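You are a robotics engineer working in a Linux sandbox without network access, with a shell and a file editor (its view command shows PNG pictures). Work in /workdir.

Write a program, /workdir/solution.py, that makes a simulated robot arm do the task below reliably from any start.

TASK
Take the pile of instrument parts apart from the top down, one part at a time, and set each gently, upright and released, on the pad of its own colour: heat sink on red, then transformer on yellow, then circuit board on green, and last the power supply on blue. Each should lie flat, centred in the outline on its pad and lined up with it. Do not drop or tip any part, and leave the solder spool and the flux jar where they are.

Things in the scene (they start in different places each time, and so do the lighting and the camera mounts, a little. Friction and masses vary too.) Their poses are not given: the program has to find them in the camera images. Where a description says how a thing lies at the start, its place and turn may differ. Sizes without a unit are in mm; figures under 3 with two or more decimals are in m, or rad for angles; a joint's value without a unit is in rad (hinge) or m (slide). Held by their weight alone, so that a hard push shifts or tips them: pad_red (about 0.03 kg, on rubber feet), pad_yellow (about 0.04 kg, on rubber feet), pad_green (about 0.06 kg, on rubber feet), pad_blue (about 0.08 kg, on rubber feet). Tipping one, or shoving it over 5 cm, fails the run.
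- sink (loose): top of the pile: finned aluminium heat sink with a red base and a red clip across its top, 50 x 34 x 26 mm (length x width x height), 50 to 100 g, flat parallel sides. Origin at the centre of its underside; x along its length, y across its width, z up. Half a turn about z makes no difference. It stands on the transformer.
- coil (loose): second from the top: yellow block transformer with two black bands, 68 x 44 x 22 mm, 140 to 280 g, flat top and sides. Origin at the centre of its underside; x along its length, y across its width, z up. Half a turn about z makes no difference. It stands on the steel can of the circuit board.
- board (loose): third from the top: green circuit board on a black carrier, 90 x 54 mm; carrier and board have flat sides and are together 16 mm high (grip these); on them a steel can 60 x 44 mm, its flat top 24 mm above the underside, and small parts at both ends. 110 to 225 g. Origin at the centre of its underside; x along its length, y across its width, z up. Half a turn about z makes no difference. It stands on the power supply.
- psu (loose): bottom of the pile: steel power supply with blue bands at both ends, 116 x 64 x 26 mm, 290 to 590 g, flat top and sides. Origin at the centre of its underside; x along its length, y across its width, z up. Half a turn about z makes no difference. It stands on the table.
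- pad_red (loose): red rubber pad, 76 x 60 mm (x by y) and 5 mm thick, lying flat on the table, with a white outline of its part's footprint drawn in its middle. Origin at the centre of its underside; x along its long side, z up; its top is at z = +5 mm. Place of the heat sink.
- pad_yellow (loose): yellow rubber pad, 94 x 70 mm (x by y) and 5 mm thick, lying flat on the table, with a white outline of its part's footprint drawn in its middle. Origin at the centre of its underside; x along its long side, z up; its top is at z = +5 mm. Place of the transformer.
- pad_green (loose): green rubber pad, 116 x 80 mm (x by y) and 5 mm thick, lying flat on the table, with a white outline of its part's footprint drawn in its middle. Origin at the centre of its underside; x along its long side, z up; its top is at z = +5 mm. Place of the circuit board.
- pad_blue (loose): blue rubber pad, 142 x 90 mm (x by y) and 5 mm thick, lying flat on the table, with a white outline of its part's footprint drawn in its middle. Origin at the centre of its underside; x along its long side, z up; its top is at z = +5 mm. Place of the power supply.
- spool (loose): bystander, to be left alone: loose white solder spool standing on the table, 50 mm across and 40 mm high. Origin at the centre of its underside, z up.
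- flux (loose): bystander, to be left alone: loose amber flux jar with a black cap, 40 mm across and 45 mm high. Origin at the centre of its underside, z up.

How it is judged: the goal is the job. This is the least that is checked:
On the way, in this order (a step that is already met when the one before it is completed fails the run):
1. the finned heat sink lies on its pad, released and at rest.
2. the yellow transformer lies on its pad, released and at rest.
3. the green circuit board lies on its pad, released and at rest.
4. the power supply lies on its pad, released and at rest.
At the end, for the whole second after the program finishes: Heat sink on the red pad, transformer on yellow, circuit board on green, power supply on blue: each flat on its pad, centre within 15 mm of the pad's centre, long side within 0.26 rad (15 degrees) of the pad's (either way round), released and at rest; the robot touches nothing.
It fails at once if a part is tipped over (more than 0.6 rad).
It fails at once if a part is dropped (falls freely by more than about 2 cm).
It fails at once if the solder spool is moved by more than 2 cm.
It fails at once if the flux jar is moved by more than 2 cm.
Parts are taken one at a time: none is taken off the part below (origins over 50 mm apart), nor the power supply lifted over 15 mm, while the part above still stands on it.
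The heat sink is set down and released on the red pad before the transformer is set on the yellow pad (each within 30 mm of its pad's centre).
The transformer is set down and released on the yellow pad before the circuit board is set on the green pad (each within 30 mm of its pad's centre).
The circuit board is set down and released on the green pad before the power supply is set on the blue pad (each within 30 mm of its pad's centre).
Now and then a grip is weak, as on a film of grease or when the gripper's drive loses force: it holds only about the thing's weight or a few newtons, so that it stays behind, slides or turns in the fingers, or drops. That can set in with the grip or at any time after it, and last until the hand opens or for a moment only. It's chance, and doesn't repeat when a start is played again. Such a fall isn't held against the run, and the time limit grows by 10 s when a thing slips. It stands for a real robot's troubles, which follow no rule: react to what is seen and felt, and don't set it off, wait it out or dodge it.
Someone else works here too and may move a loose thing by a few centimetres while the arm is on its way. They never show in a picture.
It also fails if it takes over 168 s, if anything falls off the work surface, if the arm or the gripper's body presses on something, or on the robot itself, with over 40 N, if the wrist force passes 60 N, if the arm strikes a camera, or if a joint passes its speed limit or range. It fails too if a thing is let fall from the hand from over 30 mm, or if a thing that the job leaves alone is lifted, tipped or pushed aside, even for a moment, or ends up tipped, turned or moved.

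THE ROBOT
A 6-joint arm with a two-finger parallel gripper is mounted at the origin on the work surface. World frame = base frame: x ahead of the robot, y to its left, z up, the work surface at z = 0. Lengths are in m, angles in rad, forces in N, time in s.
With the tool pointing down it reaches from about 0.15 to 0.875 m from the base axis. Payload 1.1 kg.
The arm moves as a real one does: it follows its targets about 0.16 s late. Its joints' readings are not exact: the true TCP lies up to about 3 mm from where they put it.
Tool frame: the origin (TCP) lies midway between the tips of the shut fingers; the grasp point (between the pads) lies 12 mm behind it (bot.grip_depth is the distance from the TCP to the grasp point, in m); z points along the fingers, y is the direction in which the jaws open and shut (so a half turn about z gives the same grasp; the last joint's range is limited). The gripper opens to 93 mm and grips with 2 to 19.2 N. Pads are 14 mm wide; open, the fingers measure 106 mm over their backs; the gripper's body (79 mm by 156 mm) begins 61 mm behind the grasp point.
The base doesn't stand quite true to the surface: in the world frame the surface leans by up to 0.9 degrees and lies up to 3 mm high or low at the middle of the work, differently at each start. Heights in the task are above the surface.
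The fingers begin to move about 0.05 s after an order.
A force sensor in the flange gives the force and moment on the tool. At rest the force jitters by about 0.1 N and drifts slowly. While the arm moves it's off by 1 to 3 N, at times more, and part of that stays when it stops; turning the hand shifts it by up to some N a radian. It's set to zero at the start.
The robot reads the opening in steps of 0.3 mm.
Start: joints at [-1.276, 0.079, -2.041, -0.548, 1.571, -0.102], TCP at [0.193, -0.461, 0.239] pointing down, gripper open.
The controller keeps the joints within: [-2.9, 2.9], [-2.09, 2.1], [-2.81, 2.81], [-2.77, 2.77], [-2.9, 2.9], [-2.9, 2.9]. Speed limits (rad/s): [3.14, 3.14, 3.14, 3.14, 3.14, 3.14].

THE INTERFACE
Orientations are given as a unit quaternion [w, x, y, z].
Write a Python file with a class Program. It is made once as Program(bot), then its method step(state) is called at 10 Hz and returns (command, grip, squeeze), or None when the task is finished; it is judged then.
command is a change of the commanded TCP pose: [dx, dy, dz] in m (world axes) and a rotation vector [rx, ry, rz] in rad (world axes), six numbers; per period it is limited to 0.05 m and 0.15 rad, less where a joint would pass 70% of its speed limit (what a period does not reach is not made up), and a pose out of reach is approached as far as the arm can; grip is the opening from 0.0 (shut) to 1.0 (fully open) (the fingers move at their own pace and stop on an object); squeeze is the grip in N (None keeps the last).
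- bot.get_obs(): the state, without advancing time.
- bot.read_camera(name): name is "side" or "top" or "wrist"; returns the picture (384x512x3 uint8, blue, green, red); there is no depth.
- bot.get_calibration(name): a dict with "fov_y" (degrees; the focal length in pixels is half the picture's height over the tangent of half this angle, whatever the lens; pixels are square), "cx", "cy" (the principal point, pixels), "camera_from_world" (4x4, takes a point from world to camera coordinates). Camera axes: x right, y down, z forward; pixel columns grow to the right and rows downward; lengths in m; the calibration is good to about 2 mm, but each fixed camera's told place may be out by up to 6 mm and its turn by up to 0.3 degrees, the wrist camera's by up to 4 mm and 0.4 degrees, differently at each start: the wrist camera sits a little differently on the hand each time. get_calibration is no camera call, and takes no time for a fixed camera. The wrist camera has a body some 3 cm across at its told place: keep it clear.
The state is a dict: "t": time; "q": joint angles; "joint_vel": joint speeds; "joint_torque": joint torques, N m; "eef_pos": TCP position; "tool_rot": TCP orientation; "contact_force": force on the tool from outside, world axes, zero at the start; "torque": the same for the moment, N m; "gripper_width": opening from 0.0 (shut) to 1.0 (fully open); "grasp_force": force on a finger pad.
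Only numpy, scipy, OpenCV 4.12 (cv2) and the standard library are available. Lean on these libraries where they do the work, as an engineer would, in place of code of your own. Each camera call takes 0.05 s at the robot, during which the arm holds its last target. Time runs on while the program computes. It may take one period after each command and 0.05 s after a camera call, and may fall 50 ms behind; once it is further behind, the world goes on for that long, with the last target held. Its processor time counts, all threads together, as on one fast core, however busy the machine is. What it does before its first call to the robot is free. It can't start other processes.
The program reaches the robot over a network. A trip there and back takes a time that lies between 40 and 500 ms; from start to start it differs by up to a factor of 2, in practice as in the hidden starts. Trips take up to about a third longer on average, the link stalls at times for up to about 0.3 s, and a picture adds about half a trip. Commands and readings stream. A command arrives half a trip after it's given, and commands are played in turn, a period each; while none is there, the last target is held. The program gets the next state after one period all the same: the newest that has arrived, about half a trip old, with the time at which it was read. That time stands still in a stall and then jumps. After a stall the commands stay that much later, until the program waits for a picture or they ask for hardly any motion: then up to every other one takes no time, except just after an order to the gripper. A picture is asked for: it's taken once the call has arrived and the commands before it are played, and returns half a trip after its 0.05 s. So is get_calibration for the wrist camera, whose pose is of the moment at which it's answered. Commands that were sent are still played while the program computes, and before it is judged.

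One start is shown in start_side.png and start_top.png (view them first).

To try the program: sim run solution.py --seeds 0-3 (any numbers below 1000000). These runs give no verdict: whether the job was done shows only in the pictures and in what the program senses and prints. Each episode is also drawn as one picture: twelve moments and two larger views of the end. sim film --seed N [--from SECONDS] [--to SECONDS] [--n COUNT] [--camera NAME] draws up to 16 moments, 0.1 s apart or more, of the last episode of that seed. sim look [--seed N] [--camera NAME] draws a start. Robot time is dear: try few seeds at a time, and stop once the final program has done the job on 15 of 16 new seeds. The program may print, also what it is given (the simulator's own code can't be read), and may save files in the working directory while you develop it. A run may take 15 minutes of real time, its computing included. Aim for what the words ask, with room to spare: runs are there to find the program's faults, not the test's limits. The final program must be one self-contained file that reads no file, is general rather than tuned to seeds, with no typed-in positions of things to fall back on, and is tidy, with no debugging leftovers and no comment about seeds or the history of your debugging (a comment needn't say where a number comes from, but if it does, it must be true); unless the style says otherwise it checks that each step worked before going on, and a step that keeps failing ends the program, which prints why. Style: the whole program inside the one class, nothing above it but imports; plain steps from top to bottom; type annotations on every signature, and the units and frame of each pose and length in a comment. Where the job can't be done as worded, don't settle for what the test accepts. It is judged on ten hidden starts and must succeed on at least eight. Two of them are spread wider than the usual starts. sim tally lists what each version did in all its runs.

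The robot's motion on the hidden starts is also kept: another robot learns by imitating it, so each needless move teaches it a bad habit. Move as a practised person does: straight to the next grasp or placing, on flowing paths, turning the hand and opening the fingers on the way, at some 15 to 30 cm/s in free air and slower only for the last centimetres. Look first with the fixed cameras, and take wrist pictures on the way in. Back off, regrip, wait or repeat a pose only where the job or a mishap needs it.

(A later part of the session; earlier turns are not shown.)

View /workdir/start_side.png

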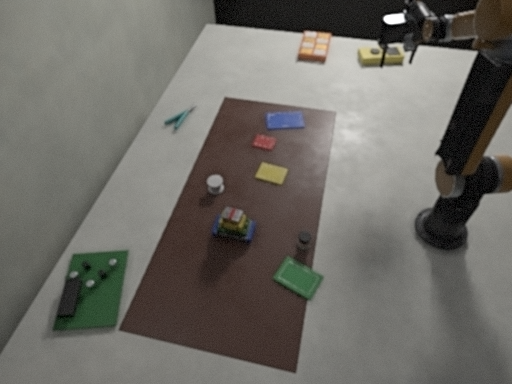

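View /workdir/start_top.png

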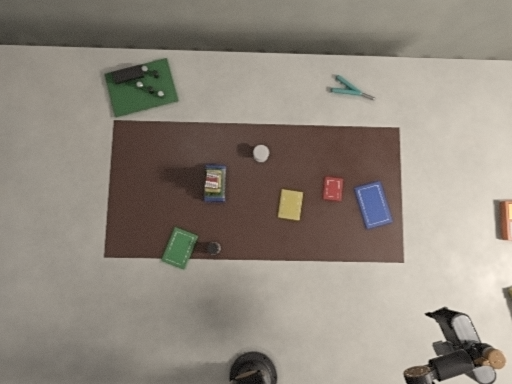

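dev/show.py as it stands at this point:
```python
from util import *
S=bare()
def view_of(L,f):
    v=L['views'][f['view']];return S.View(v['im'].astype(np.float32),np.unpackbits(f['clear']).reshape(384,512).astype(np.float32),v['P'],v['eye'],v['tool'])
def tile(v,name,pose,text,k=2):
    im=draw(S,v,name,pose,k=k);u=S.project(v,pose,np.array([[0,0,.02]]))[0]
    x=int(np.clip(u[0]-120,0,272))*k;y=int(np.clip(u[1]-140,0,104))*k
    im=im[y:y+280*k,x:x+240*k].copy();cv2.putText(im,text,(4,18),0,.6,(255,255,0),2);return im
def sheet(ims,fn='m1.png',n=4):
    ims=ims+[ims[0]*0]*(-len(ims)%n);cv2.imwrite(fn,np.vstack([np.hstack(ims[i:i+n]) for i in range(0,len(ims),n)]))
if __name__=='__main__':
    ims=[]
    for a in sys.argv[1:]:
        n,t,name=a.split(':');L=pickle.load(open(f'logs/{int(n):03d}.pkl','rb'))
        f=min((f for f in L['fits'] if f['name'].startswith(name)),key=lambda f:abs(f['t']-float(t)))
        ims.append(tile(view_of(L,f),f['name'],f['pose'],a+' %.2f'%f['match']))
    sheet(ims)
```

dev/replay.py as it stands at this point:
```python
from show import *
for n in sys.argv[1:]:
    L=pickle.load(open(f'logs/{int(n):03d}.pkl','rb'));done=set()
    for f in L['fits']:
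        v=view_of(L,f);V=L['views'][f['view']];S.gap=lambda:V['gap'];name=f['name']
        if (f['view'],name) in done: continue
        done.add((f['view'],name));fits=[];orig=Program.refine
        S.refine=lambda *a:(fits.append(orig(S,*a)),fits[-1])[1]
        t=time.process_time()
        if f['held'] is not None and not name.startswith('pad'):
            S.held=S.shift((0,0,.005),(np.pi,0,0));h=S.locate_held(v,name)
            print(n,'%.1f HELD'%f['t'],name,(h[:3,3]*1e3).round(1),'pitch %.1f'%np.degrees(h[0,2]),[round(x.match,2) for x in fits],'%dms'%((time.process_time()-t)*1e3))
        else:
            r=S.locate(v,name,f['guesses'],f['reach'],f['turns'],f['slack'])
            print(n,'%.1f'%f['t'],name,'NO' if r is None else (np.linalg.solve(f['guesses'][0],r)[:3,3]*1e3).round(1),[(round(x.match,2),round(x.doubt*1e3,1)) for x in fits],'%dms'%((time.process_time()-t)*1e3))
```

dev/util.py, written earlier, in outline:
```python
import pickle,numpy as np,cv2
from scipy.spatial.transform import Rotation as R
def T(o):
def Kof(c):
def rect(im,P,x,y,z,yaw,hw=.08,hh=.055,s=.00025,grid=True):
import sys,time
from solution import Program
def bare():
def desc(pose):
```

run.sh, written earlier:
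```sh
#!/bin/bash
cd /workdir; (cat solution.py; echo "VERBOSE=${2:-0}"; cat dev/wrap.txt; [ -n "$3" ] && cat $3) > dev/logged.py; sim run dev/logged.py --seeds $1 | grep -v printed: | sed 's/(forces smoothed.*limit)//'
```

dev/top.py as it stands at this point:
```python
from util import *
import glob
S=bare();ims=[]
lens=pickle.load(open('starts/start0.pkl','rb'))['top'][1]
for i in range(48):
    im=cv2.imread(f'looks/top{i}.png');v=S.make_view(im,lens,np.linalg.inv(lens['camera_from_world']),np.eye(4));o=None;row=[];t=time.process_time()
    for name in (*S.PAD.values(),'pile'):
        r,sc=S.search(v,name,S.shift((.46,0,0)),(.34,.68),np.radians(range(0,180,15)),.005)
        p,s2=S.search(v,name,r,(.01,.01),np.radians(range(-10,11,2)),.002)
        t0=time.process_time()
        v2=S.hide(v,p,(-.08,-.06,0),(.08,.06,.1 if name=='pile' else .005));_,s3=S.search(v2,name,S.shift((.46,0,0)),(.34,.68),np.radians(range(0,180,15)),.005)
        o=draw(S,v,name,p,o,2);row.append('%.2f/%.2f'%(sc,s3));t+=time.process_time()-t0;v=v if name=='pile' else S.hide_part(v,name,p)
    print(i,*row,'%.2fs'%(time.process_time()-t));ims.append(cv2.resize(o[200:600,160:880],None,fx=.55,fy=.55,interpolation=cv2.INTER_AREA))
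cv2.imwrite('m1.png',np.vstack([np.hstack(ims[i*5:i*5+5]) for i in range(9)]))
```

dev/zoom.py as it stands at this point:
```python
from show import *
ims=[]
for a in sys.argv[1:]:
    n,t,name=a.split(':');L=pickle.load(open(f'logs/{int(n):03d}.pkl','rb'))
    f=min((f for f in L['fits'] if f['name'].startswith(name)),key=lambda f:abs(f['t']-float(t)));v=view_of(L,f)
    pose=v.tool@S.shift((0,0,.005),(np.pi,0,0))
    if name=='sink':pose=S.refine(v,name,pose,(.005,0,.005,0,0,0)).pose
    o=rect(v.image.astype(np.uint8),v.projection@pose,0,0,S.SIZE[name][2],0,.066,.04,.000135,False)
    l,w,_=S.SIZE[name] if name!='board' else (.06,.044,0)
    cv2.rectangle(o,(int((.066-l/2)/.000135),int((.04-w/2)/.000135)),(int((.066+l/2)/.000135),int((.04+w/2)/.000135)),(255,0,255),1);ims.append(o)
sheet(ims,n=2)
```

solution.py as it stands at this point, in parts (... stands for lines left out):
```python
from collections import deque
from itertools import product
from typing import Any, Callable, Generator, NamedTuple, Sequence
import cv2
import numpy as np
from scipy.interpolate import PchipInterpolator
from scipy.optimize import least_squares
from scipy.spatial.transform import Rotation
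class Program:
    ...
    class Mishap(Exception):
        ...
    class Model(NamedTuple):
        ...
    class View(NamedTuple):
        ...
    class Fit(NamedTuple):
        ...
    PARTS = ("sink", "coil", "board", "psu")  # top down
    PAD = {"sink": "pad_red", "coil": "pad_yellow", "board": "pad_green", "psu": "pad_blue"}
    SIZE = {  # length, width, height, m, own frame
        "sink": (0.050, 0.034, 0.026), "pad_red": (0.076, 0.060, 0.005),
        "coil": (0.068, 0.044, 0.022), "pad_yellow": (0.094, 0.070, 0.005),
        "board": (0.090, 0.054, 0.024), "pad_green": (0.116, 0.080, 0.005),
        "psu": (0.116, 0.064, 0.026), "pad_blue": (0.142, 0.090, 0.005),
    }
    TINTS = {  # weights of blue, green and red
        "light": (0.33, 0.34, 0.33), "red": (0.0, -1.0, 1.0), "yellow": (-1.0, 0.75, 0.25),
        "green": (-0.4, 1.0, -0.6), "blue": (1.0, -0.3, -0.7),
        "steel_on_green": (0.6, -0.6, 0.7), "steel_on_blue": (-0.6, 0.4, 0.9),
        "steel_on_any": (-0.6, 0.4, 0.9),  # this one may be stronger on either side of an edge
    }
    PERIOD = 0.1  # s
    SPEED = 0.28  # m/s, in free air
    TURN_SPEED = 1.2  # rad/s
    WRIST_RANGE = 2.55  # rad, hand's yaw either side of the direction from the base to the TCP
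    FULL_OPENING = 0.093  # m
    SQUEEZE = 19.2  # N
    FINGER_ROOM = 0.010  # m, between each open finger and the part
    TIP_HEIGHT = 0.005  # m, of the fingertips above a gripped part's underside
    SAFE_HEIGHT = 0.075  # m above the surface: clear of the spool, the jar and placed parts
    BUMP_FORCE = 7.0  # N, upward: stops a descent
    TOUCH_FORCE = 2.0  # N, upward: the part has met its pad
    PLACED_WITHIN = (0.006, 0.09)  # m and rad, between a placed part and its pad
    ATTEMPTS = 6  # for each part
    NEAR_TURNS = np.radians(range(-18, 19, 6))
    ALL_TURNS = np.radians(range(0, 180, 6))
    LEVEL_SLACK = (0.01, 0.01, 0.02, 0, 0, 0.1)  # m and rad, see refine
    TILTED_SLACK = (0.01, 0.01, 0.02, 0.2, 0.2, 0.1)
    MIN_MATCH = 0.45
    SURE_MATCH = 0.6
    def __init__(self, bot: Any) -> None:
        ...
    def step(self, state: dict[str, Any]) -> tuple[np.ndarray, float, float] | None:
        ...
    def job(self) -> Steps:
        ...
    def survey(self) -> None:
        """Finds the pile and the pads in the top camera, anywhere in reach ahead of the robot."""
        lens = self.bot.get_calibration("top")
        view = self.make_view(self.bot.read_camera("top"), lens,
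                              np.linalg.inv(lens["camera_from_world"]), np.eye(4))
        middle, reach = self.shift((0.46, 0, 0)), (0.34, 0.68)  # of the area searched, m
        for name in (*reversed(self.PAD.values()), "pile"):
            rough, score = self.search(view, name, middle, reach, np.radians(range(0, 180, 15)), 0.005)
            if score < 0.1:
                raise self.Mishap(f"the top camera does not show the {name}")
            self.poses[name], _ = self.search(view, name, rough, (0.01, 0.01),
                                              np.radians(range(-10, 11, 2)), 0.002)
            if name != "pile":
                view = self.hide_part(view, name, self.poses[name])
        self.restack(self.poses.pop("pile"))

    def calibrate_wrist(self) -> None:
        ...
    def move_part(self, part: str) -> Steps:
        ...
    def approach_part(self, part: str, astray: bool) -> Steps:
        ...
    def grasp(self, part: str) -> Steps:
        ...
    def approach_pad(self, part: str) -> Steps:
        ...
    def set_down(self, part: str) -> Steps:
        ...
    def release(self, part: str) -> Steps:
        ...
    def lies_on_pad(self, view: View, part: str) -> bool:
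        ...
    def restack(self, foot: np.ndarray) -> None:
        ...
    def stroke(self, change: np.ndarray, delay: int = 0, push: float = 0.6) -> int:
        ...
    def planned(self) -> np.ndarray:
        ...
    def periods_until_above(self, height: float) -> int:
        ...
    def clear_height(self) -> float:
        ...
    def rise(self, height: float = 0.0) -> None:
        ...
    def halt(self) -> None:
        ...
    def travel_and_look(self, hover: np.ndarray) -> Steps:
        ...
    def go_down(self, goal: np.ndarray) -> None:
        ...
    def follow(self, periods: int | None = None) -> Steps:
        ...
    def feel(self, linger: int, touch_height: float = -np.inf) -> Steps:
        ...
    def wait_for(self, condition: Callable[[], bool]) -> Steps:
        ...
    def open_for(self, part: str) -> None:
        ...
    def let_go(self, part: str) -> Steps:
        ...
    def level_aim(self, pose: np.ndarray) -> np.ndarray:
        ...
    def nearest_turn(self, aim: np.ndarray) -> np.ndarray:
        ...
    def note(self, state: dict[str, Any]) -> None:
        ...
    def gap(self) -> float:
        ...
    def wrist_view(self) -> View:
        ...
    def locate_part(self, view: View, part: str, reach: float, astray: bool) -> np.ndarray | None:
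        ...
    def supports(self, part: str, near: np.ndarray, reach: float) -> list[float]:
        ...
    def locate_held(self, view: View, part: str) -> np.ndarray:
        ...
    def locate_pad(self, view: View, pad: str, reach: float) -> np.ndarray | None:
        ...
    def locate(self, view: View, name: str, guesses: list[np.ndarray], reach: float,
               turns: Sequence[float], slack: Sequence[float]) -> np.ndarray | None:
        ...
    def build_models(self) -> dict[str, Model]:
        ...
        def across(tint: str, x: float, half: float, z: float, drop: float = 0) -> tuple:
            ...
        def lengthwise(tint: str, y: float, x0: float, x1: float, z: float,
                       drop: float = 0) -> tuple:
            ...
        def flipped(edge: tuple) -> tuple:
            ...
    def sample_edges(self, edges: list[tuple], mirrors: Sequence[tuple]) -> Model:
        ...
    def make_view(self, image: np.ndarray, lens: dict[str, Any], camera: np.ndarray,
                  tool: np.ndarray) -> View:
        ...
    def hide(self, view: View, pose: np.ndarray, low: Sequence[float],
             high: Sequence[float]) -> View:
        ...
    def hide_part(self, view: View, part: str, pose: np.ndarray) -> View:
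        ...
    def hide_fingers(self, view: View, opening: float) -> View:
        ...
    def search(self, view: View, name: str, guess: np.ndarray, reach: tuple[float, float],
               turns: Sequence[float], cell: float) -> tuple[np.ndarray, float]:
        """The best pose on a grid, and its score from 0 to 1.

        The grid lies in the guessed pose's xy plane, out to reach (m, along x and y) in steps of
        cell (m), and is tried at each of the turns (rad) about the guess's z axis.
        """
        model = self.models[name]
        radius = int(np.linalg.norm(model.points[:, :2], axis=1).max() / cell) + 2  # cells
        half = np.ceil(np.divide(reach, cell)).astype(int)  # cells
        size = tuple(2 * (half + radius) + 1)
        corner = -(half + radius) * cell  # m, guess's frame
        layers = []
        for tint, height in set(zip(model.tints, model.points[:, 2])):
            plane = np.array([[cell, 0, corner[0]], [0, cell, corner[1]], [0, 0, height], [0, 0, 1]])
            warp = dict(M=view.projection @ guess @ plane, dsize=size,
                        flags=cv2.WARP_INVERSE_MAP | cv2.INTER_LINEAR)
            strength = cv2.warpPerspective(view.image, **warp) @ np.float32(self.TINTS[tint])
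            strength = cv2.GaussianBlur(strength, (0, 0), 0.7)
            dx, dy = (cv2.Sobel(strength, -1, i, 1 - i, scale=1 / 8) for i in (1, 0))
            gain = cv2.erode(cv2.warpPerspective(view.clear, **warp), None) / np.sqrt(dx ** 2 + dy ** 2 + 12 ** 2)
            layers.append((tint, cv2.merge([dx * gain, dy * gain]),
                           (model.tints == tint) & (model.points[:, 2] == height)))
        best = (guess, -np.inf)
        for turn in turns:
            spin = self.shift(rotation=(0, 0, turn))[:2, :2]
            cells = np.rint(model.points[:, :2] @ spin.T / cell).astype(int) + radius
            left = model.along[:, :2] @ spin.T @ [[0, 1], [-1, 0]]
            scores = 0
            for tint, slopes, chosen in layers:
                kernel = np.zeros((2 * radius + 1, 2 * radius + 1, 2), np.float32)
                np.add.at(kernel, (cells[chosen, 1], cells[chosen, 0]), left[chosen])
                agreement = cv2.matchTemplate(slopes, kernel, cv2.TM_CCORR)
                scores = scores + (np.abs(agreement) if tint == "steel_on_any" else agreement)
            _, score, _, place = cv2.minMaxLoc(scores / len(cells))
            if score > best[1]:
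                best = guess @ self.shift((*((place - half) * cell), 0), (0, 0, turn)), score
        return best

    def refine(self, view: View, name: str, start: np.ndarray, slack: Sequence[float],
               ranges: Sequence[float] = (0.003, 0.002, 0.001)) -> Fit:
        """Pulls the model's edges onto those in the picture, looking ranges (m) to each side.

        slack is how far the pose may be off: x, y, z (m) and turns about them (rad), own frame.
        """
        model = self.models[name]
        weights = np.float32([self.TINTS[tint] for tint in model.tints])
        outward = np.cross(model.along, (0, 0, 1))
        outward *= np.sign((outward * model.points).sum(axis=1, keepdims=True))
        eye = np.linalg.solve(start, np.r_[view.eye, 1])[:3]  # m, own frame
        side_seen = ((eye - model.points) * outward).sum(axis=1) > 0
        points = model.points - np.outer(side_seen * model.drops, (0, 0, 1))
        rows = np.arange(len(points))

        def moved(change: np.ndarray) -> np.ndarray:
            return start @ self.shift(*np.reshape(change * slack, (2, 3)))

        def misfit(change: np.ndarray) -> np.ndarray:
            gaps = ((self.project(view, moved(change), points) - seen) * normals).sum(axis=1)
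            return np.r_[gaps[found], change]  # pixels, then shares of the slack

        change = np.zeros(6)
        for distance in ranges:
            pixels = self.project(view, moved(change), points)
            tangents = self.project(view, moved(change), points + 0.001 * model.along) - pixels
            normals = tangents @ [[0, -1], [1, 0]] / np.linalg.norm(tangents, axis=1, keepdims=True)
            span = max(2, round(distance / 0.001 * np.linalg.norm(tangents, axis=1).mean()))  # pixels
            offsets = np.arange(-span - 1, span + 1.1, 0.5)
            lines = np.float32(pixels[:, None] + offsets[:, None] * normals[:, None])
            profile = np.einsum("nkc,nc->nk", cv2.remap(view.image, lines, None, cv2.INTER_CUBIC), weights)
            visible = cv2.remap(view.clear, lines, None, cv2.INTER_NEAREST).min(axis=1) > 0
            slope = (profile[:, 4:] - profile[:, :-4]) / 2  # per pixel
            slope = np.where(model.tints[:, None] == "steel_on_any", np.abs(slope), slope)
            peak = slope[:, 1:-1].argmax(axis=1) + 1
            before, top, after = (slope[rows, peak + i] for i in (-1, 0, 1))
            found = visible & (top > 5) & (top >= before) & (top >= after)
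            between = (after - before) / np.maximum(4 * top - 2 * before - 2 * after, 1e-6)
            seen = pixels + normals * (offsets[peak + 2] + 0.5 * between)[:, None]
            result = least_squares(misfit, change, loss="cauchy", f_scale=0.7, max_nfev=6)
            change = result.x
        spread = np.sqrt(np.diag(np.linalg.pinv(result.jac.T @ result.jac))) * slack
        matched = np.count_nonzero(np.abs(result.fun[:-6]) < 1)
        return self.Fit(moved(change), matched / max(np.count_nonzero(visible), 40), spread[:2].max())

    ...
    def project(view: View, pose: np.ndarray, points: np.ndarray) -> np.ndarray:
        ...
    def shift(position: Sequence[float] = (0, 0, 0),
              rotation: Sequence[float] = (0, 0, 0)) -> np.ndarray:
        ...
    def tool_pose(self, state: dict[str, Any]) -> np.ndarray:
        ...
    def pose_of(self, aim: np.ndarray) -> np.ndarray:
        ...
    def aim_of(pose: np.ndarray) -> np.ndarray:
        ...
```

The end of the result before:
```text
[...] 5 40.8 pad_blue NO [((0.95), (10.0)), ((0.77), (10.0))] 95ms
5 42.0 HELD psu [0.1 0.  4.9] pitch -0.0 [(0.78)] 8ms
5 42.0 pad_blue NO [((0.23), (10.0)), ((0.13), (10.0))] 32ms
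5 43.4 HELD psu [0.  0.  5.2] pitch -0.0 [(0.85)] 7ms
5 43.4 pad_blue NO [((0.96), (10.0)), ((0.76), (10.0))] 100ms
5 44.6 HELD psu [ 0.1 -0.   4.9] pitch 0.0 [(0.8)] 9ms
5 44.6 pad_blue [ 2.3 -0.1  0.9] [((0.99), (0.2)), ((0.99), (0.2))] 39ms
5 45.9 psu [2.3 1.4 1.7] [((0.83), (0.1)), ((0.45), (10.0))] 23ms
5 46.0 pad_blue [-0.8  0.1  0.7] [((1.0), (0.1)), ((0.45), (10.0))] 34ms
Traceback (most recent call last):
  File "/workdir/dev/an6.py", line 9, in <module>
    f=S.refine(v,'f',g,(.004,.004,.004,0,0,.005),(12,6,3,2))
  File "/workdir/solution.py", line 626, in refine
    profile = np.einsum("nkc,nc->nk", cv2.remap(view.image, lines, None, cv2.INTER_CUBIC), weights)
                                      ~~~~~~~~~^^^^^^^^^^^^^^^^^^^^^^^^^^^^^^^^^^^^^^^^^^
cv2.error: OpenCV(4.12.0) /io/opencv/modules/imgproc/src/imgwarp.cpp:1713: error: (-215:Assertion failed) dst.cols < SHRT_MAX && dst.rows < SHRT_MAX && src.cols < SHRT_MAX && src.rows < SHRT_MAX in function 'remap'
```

```bash
cd /workdir; cat > dev/dbg.py <<'E'
from show import *
for n,t,name in ((5,11.5,'pad_red'),(3,36.8,'pad_blue'),(4,39.5,'psu')):
    L=pickle.load(open(f'logs/{n:03d}.pkl','rb'))
    f=min((f for f in L['fits'] if f['name']==name),key=lambda f:abs(f['t']-t));v=S.hide_fingers(view_of(L,f),L['views'][f['view']]['gap'])
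    p=S.refine(v,name,f['pose'],S.LEVEL_SLACK,(.008,.003,.001));print(p.match)
    print([round(S.search(v,name,p.pose@S.shift((d*.001,0,0)),(0,0),(0,),.002)[1],3) for d in range(-8,9)])
    print([round(S.search(v,name,p.pose@S.shift((0,d*.001,0)),(0,0),(0,),.002)[1],3) for d in range(-8,9)])
    q,sc=S.search(v,name,f['guesses'][0],(f['reach'],)*2,f['turns'],.002);print(desc(np.linalg.solve(p.pose,q)),sc)
E
python3 dev/dbg.py
```

```text
0.9230769230769231
[0.076, 0.093, 0.129, 0.211, 0.255, 0.234, 0.245, 0.248, 0.247, 0.241, 0.227, 0.175, 0.119, 0.088, 0.075, 0.12, 0.118]
[0.055, -0.004, 0.028, 0.076, 0.135, 0.194, 0.23, 0.245, 0.247, 0.246, 0.235, 0.245, 0.183, 0.059, 0.03, 0.028, 0.035]
   -3.5    -0.9    0.4 yaw    0.2 tilt  0.0  0.0 0.26619839668273926
0.9915966386554622
[0.052, 0.066, 0.09, 0.119, 0.173, 0.193, 0.159, 0.161, 0.16, 0.156, 0.137, 0.106, 0.072, 0.057, 0.049, 0.04, 0.071]
[0.072, 0.075, 0.083, 0.1, 0.12, 0.172, 0.214, 0.162, 0.16, 0.157, 0.152, 0.144, 0.131, 0.081, 0.026, 0.005, 0.002]
   -3.7    -2.8    1.1 yaw   -0.0 tilt  0.0  0.0 0.20720332860946655
0.8846153846153846
[0.255, 0.253, 0.278, 0.293, 0.336, 0.469, 0.518, 0.579, 0.596, 0.594, 0.608, 0.563, 0.671, 0.537, 0.328, 0.331, 0.304]
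[0.367, 0.356, 0.387, 0.385, 0.281, 0.398, 0.548, 0.628, 0.596, 0.587, 0.517, 0.33, 0.268, 0.348, 0.336, 0.314, 0.293]
    3.7     0.3   -0.4 yaw    0.0 tilt  0.0  0.0 0.6693712472915649
```

```bash
cd /workdir; python3 - <<'E'
s=open('solution.py').read()
s=s.replace("cv2.warpPerspective(view.image, **warp) @ np.float32(self.TINTS[tint])\n            strength = cv2.GaussianBlur(strength, (0, 0), 0.7)","cv2.warpPerspective(view.image, **warp, borderMode=cv2.BORDER_REPLICATE)\n            strength = cv2.GaussianBlur(strength @ np.float32(self.TINTS[tint]), (0, 0), 0.6)")
s=s.replace("12 ** 2","30 ** 2")
open('solution.py','w').write(s)
E
python3 dev/dbg.py; python3 dev/replay.py 0 1 2 3 4 5| sed 's/np.float64//g' | grep -v HELD | awk '{print}' | python3 -c "
import sys,re
for l in sys.stdin:
    m=[float(x) for x in re.findall(r'\(\(([\d.]+)\), \(',l)]
    if max(m[1:])<.75 or max(m[1:])<m[0]-.05: print(l,end='')
"; sed -i "s/(\*S.PAD.values(),'pile')/(*reversed(S.PAD.values()),'pile')/" dev/top.py; python3 dev/top.py | python3 -c "
import sys,re,numpy as np
a=np.array([[float(x) for x in re.findall(r'\d\.\d+',l)] for l in sys.stdin]);print(a.min(0),a.max(0),(a[:,0:10:2]/a[:,1:10:2]).min(0))"
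```

```text
0.9230769230769231
[0.079, 0.095, 0.108, 0.15, 0.173, 0.174, 0.197, 0.206, 0.206, 0.195, 0.168, 0.128, 0.101, 0.084, 0.075, 0.101, 0.1]
[0.053, 0.025, 0.047, 0.066, 0.088, 0.125, 0.173, 0.2, 0.206, 0.202, 0.177, 0.16, 0.117, 0.058, 0.053, 0.048, 0.03]
   -1.5     1.1    0.4 yaw    0.2 tilt  0.0  0.0 0.19973738491535187
0.9915966386554622
[0.06, 0.071, 0.077, 0.084, 0.118, 0.148, 0.138, 0.14, 0.138, 0.126, 0.097, 0.078, 0.065, 0.06, 0.056, 0.047, 0.062]
[0.059, 0.06, 0.063, 0.071, 0.083, 0.114, 0.15, 0.131, 0.138, 0.136, 0.129, 0.116, 0.092, 0.064, 0.032, 0.008, -0.0]
   -1.7    -0.8    1.1 yaw   -0.0 tilt  0.0  0.0 0.14802807569503784
0.8846153846153846
[0.211, 0.21, 0.229, 0.233, 0.257, 0.311, 0.347, 0.457, 0.482, 0.481, 0.488, 0.394, 0.338, 0.271, 0.255, 0.254, 0.244]
[0.288, 0.298, 0.314, 0.306, 0.241, 0.259, 0.401, 0.504, 0.482, 0.47, 0.382, 0.236, 0.243, 0.274, 0.254, 0.23, 0.215]
    1.7     0.3   -0.4 yaw    0.0 tilt  0.0  0.0 0.48679158091545105
0 20.9 coil [ 1.3 -2.  -1.3] [((0.7), (0.2)), ((0.68), (0.2))] 26ms
0 39.7 pad_blue [ 0.1  0.6 -0.5] [((1.0), (0.1)), ((0.5), (10.0))] 28ms
1 16.9 coil [-4.   0.3 -0.4] [((0.73), (0.8)), ((0.73), (0.8))] 143ms
1 26.6 coil [0.1 1.  6.2] [((0.75), (0.6)), ((0.73), (0.8))] 130ms
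2 17.3 coil [ 1.4  0.2 -1.3] [((0.73), (0.2)), ((0.73), (0.2))] 22ms
3 18.9 coil [-1.2 -1.2 -4.7] [((0.71), (0.3)), ((0.61), (0.2))] 25ms
5 36.5 pad_blue NO [((0.0), (10.0)), ((0.15), (10.0))] 37ms
5 42.0 pad_blue NO [((0.23), (10.0)), ((0.13), (10.0))] 43ms
5 46.0 pad_blue [-0.8  0.1  0.7] [((1.0), (0.1)), ((0.45), (10.0))] 37ms
[0.13 0.03 0.08 0.02 0.1  0.04 0.1  0.03 0.11 0.01 0.51] [0.22 0.05 0.13 0.06 0.16 0.08 0.19 0.06 0.23 0.04 0.63] [3.2   2.    1.375 2.    4.25 ]
```

```bash
cd /workdir; python3 - <<'E'
s=open('solution.py').read()
s=s.replace("(0.003, 0.002, 0.001))","(0.004, 0.002, 0.001))")
s=s.replace("turns: Sequence[float], cell: float) ->","turns: Sequence[float], cell: float, sharp: float = 30) ->").replace("30 ** 2","sharp ** 2")
s=s.replace("about the guess's z axis.\n","about the guess's z axis.\n        Edges steeper than sharp (picture levels per cell) all count much the same.\n")
s=s.replace("np.radians(range(0, 180, 15)), 0.005)","np.radians(range(0, 180, 15)), 0.005, 12)")
s=s.replace('(*reversed(self.PAD.values()), "pile")','("pad_blue", "pad_green", "pad_red", "pad_yellow", "pile")')
open('solution.py','w').write(s)
E
cat > dev/weak.py <<'E'
import sys,re
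for l in sys.stdin:
    m=[float(x) for x in re.findall(r'\(\(([\d.]+)\), \(',l)]
    if m and (max(m[1:])<.75 or max(m[1:])<m[0]-.05) or 'HELD sink' in l or ' sink' in l: print(l,end='')
E
python3 dev/replay.py 0 1 2 3 4 5| sed 's/np.float64//g' | python3 dev/weak.py; sed -i "s/(\*reversed(S.PAD.values()),'pile')/('pad_blue','pad_green','pad_red','pad_yellow','pile')/; s/15)),.005)/15)),.005,12)/g" dev/top.py; python3 dev/top.py | python3 -c "
import sys,re,numpy as np
a=np.array([[float(x) for x in re.findall(r'\d\.\d+',l)] for l in sys.stdin]);print(a.min(0),a.max(0),(a[:,0:10:2]/a[:,1:10:2]).min(0))"; dev/run.sh 7-10
```

```text
0 5.2 sink [2.1 2.3 3.2] [((0.72), (0.5)), ((0.92), (0.4))] 57ms
0 8.9 HELD sink [-2.6  0.  10. ] pitch -0.0 [(0.8)] 13ms
0 10.9 sink [ 0.9  0.1 -0.2] [((0.97), (0.2)), ((0.97), (0.2))] 23ms
0 20.9 coil [ 1.3 -2.  -1.3] [((0.72), (0.2)), ((0.68), (0.2))] 24ms
0 39.7 pad_blue [ 0.1  0.6 -0.5] [((1.0), (0.1)), ((0.5), (10.0))] 35ms
1 3.5 sink [-8.1 -4.7 -1.9] [((0.26), (0.7)), ((0.92), (0.3))] 52ms
1 6.6 HELD sink [-1.  -0.   7.4] pitch 0.0 [(0.91)] 11ms
1 8.7 sink [ 0.8 -0.5 -1.4] [((0.88), (0.3)), ((0.87), (0.3))] 26ms
1 16.9 coil [-3.6  0.2  0.2] [((0.73), (0.8)), ((0.73), (0.8))] 136ms
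2 3.1 sink [ 6.2 -1.4  1.3] [((0.36), (0.7)), ((0.95), (0.3))] 48ms
2 7.3 HELD sink [-1.2 -0.   4.6] pitch -0.0 [(0.59), (0.39), (0.53), (0.42), (0.47), (0.41), (0.37), (0.46), (0.42), (0.52), (0.45)] 142ms
2 8.8 sink [ 0.3 -0.1 -0. ] [((0.86), (0.3)), ((0.86), (0.3))] 23ms
2 17.3 coil [ 1.4  0.2 -1.4] [((0.73), (0.2)), ((0.73), (0.2))] 22ms
3 4.3 sink [ 7.  -5.4 -2.8] [((0.54), (0.5)), ((0.96), (0.3))] 44ms
3 7.7 HELD sink [-1.7 -0.   9.4] pitch 0.0 [(0.51), (0.49), (0.54), (0.54), (0.44), (0.39), (0.54), (0.49), (0.54), (0.45), (0.53)] 146ms
3 10.1 sink [ 1.1  0.7 -1.8] [((0.81), (0.3)), ((0.81), (0.3))] 22ms
3 18.9 coil [-1.3 -1.3 -4.9] [((0.71), (0.2)), ((0.61), (0.2))] 20ms
4 5.0 sink [-1.3 -2.1  2.2] [((1.0), (0.4)), ((1.0), (0.4))] 44ms
4 10.0 HELD sink [-3.6  0.   7.5] pitch 0.0 [(0.92)] 12ms
4 12.0 sink [-1.4  1.6 -1.9] [((0.92), (0.2)), ((0.92), (0.2))] 22ms
5 3.2 sink [-4.7  2.4 -8.4] [((0.24), (0.8)), ((0.92), (0.3))] 44ms
5 8.1 HELD sink [-1.5 -0.   7.8] pitch 0.0 [(0.82)] 12ms
5 11.4 sink [ 3.1  7.9 -0.7] [((0.54), (10.0)), ((0.96), (0.2))] 21ms
5 36.5 pad_blue NO [((0.0), (10.0)), ((0.15), (10.0))] 32ms
5 39.4 pad_blue NO [((0.4), (3.7)), ((0.54), (4.1))] 36ms
[0.24 0.06 0.18 0.05 0.21 0.07 0.21 0.09 0.25 0.02 0.54] [0.33 0.11 0.25 0.13 0.31 0.13 0.29 0.16 0.46 0.08 0.63] [2.54545455 1.84615385 1.90909091 1.375      4.25      ]
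seed 7: ran (37.01 s, 0.48 s of it while the program computed)
  peaks : {'wrist_N': 6.92, 'joint_speed': 0.47}
      7.9 HELD sink [-2.4  0.   9.7] pitch 0.0 m 0.73 best 0.73
    10.2 placed? sink True [ 1.7 -0.   5.2] yaw 0.5
    19.7 placed? coil True [0.1 0.4 3.9] yaw 0.8
    27.1 placed? board True [-1.   0.1  4.5] yaw 0.2
    35.1 placed? psu True [ 1.  -0.4  4.9] yaw 0.1
    All four parts lie on their pads.
    /workdir/logs/006.pkl
seed 8: ran (37.28 s, 0.5 s of it while the program computed)
  peaks : {'wrist_N': 7.32, 'joint_speed': 0.34}; upsets: ['pad_red was moved 16 mm at 6.3 s']
      7.2 HELD sink [-4.4 -0.   9.9] pitch 0.0 m 0.75 best 0.75
      7.2 pad_red    ok m0.99 d0.14  delta [ 8.1 17.6 -0.7] yaw 0.9 pitch 0.0
    9.4 placed? sink True [1.6 0.4 4.6] yaw -0.9
    19.2 placed? coil True [1.  1.1 4.6] yaw 0.2
    27.9 placed? board True [-1.9  0.1  4.9] yaw 0.1
    35.4 placed? psu True [1.5 0.1 5.2] yaw 0.0
    All four parts lie on their pads.
    /workdir/logs/008.pkl
seed 9: ran (36.73 s, 0.48 s of it while the program computed)
  peaks : {'wrist_N': 7.0, 'joint_speed': 0.44}; upsets: ['pad_red was moved 22 mm at 6.6 s']
      7.5 pad_red    ok m1.00 d0.11  delta [-24.8  -4.3   1.2] yaw -2.9 pitch 0.0
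    9.7 placed? sink True [ 1.7 -0.8  3.8] yaw 0.0
    18.0 placed? coil True [0.4 0.6 4.8] yaw 0.2
    26.3 placed? board True [-0.7 -1.1  4.6] yaw -0.1
      33.0 HELD psu [0.4 0.  9.4] pitch -0.0 m 0.92 best 0.92
    34.9 placed? psu True [1.9 1.  5.1] yaw 0.2
    All four parts lie on their pads.
    /workdir/logs/009.pkl
seed 10: ran (38.91 s, 0.5 s of it while the program computed)
  peaks : {'wrist_N': 6.86, 'joint_speed': 0.24}
    10.1 placed? sink True [2.7 0.5 4.8] yaw 0.1
    19.2 placed? coil True [ 0.7 -0.5  4.4] yaw -0.0
    27.7 placed? board True [-0.8 -0.8  4.9] yaw -0.6
    37.0 placed? psu True [ 1.5 -0.5  5. ] yaw 0.1
    All four parts lie on their pads.
    /workdir/logs/007.pkl
seed 7 drawn, picture: /workdir/pics/film_27_7.png
seed 8 drawn, picture: /workdir/pics/film_27_8.png
seed 9 drawn, picture: /workdir/pics/film_27_9.png
seed 10 drawn, picture: /workdir/pics/film_27_10.png
4 run
```

View /workdir/pics/film_27_9.png

```bash
cd /workdir; cat > dev/prof.py <<'E'
from util import *
ims=[]
for n in sys.argv[1:]:
    L=pickle.load(open(f'logs/{int(n):03d}.pkl','rb'));st=[s[0] for s in L['steps']];st=[s for i,s in enumerate(st) if i==0 or s['t']>st[i-1]['t']+.02]
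    t=np.array([s['t'] for s in st]);p=np.array([s['eef_pos'] for s in st]);v=np.linalg.norm(np.diff(p,axis=0),axis=1)/np.diff(t);k=1900/t[-1]
    im=np.full((330,1900,3),255,np.uint8)
    for y in (0,.1,.2,.3): cv2.line(im,(0,int(320-y*1000)),(1900,int(320-y*1000)),(200,200,200))
    for x in range(int(t[-1])): cv2.putText(im,str(x),(int(x*k),12),0,.4,(0,0,0))
    cv2.polylines(im,[np.int32(np.c_[(t[1:]+t[:-1])/2*k,320-v*1000])],False,(0,0,255),2);cv2.polylines(im,[np.int32(np.c_[t*k,320-p[:,2]*1000])],False,(255,0,0),2)
    cv2.polylines(im,[np.int32(np.c_[t*k,320-np.array([s['gripper_width'] for s in st])*93])],False,(0,160,0),1);ims.append(im)
cv2.imwrite('m1.png',np.vstack(ims))
E
python3 dev/prof.py 6 9 7
cat > dev/zb.py <<'E'
from util import *
S=bare();H=dict(sink=.072,coil=.05,board=.026,psu=0)
for n in sys.argv[1:]:
    L=pickle.load(open(f'logs/{int(n):03d}.pkl','rb'));row=[];r2=[]
    for part in S.PARTS:
        F=[f for f in L['fits'] if f['name']==part];row.append(F[0]['pose'][2,3]-H[part]);h=F[1];v=L['views'][h['view']];hz=np.linalg.solve(v['tool'],h['pose'])
        pad=[f for f in L['fits'] if f['name']==S.PAD[part]][0]
        steps=[s for s in L['steps'] if s[0]['t']>h['t']];i=[s[3] for s in steps].index(False);f0=np.median([s[0]['contact_force'][2] for s in steps[i-8:i-2]])
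        zc=steps[i][0]['eef_pos'][2]
        r2.append('%s vis %.1f,%.1f touch %.1f'%(part,hz[0,3]*1e3,hz[2,3]*1e3,(zc-pad['pose'][2,3]-.005)*1e3))
    print(n,((np.array(row)-np.mean(row[1:]))*1e3).round(1),*r2,sep=' | ')
E
python3 dev/zb.py 2 3 4 6 7 8 9
```

View /workdir/m1.png

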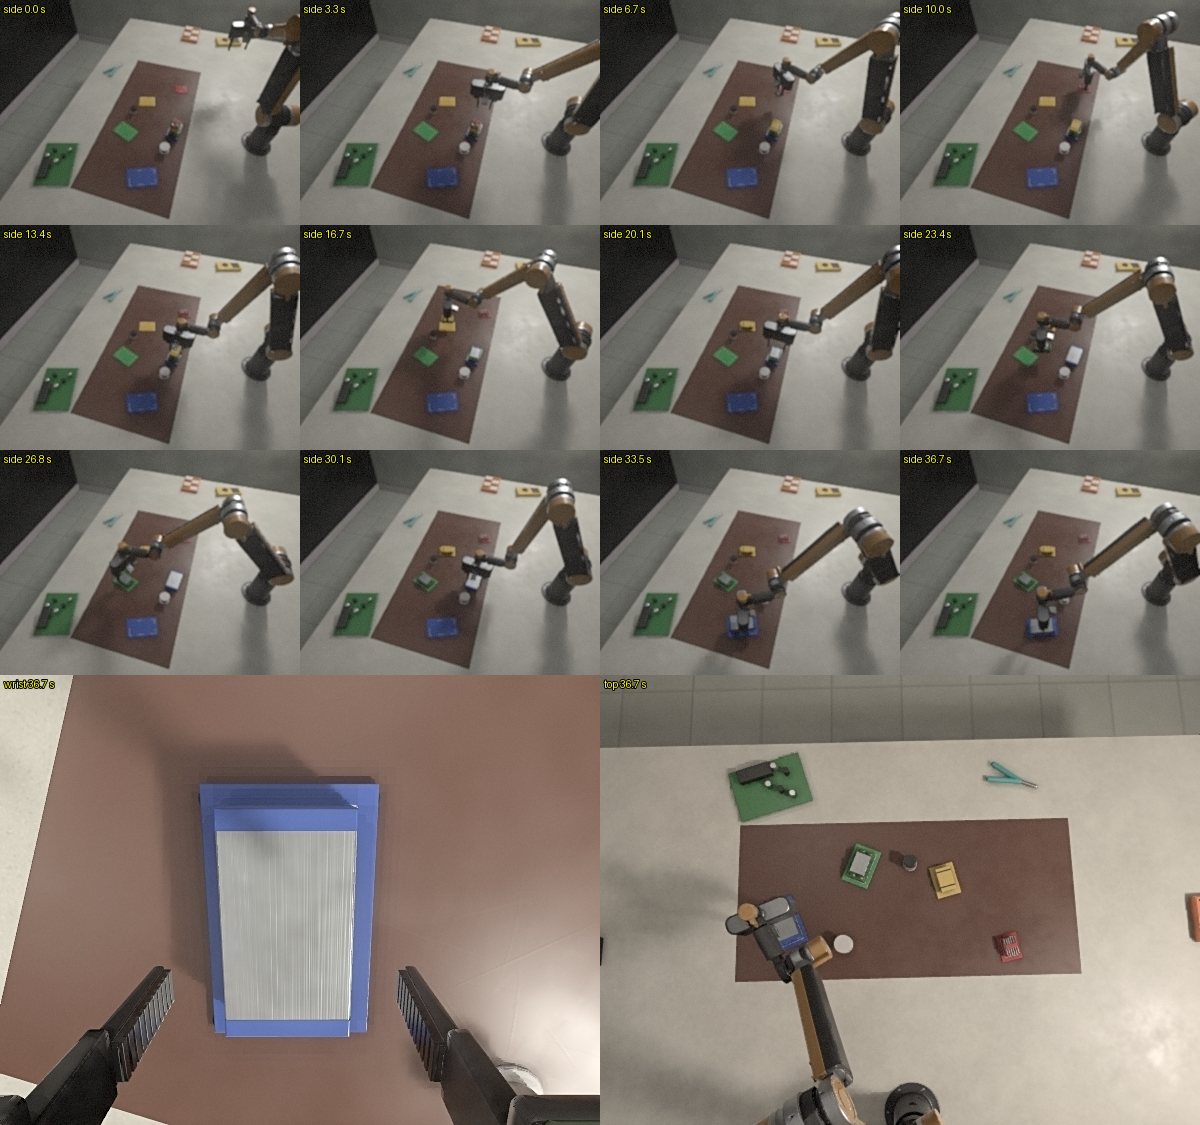

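```text
2 | [ 0.6 -1.   2.2 -1.2] | sink vis -1.3,4.6 touch 6.7 | coil vis 0.1,3.8 touch 5.4 | board vis -0.6,6.3 touch 5.5 | psu vis -0.3,2.4 touch 3.6
3 | [ 0.2  0.   0.4 -0.4] | sink vis -1.7,9.4 touch 5.6 | coil vis 1.0,4.9 touch 3.2 | board vis 0.5,7.4 touch 6.6 | psu vis 0.4,3.5 touch 3.3
4 | [ 0.3 -0.5 -0.1  0.6] | sink vis -3.6,7.5 touch 6.4 | coil vis 0.3,4.6 touch 4.2 | board vis -0.1,5.1 touch 5.3 | psu vis -0.6,5.1 touch 6.3
6 | [ 0.4 -0.8  0.9 -0.2] | sink vis -2.4,9.7 touch 7.2 | coil vis 0.2,5.2 touch 3.7 | board vis 0.7,5.2 touch 4.7 | psu vis -0.2,6.1 touch 4.9
7 | [-1.1 -0.4  0.7 -0.3] | sink vis -0.8,8.2 touch 6.0 | coil vis 0.3,4.8 touch 3.4 | board vis -0.1,5.8 touch 6.2 | psu vis -0.5,7.0 touch 4.5
8 | [ 4.  -0.3  1.1 -0.8] | sink vis -4.4,9.9 touch 9.9 | coil vis 1.0,4.1 touch 4.1 | board vis 0.2,5.6 touch 4.5 | psu vis 0.5,8.7 touch 8.4
9 | [-0.5 -0.1 -0.5  0.6] | sink vis -0.5,5.8 touch 5.5 | coil vis 0.7,6.4 touch 6.8 | board vis 0.4,3.7 touch 3.5 | psu vis 0.4,9.4 touch 9.1
```

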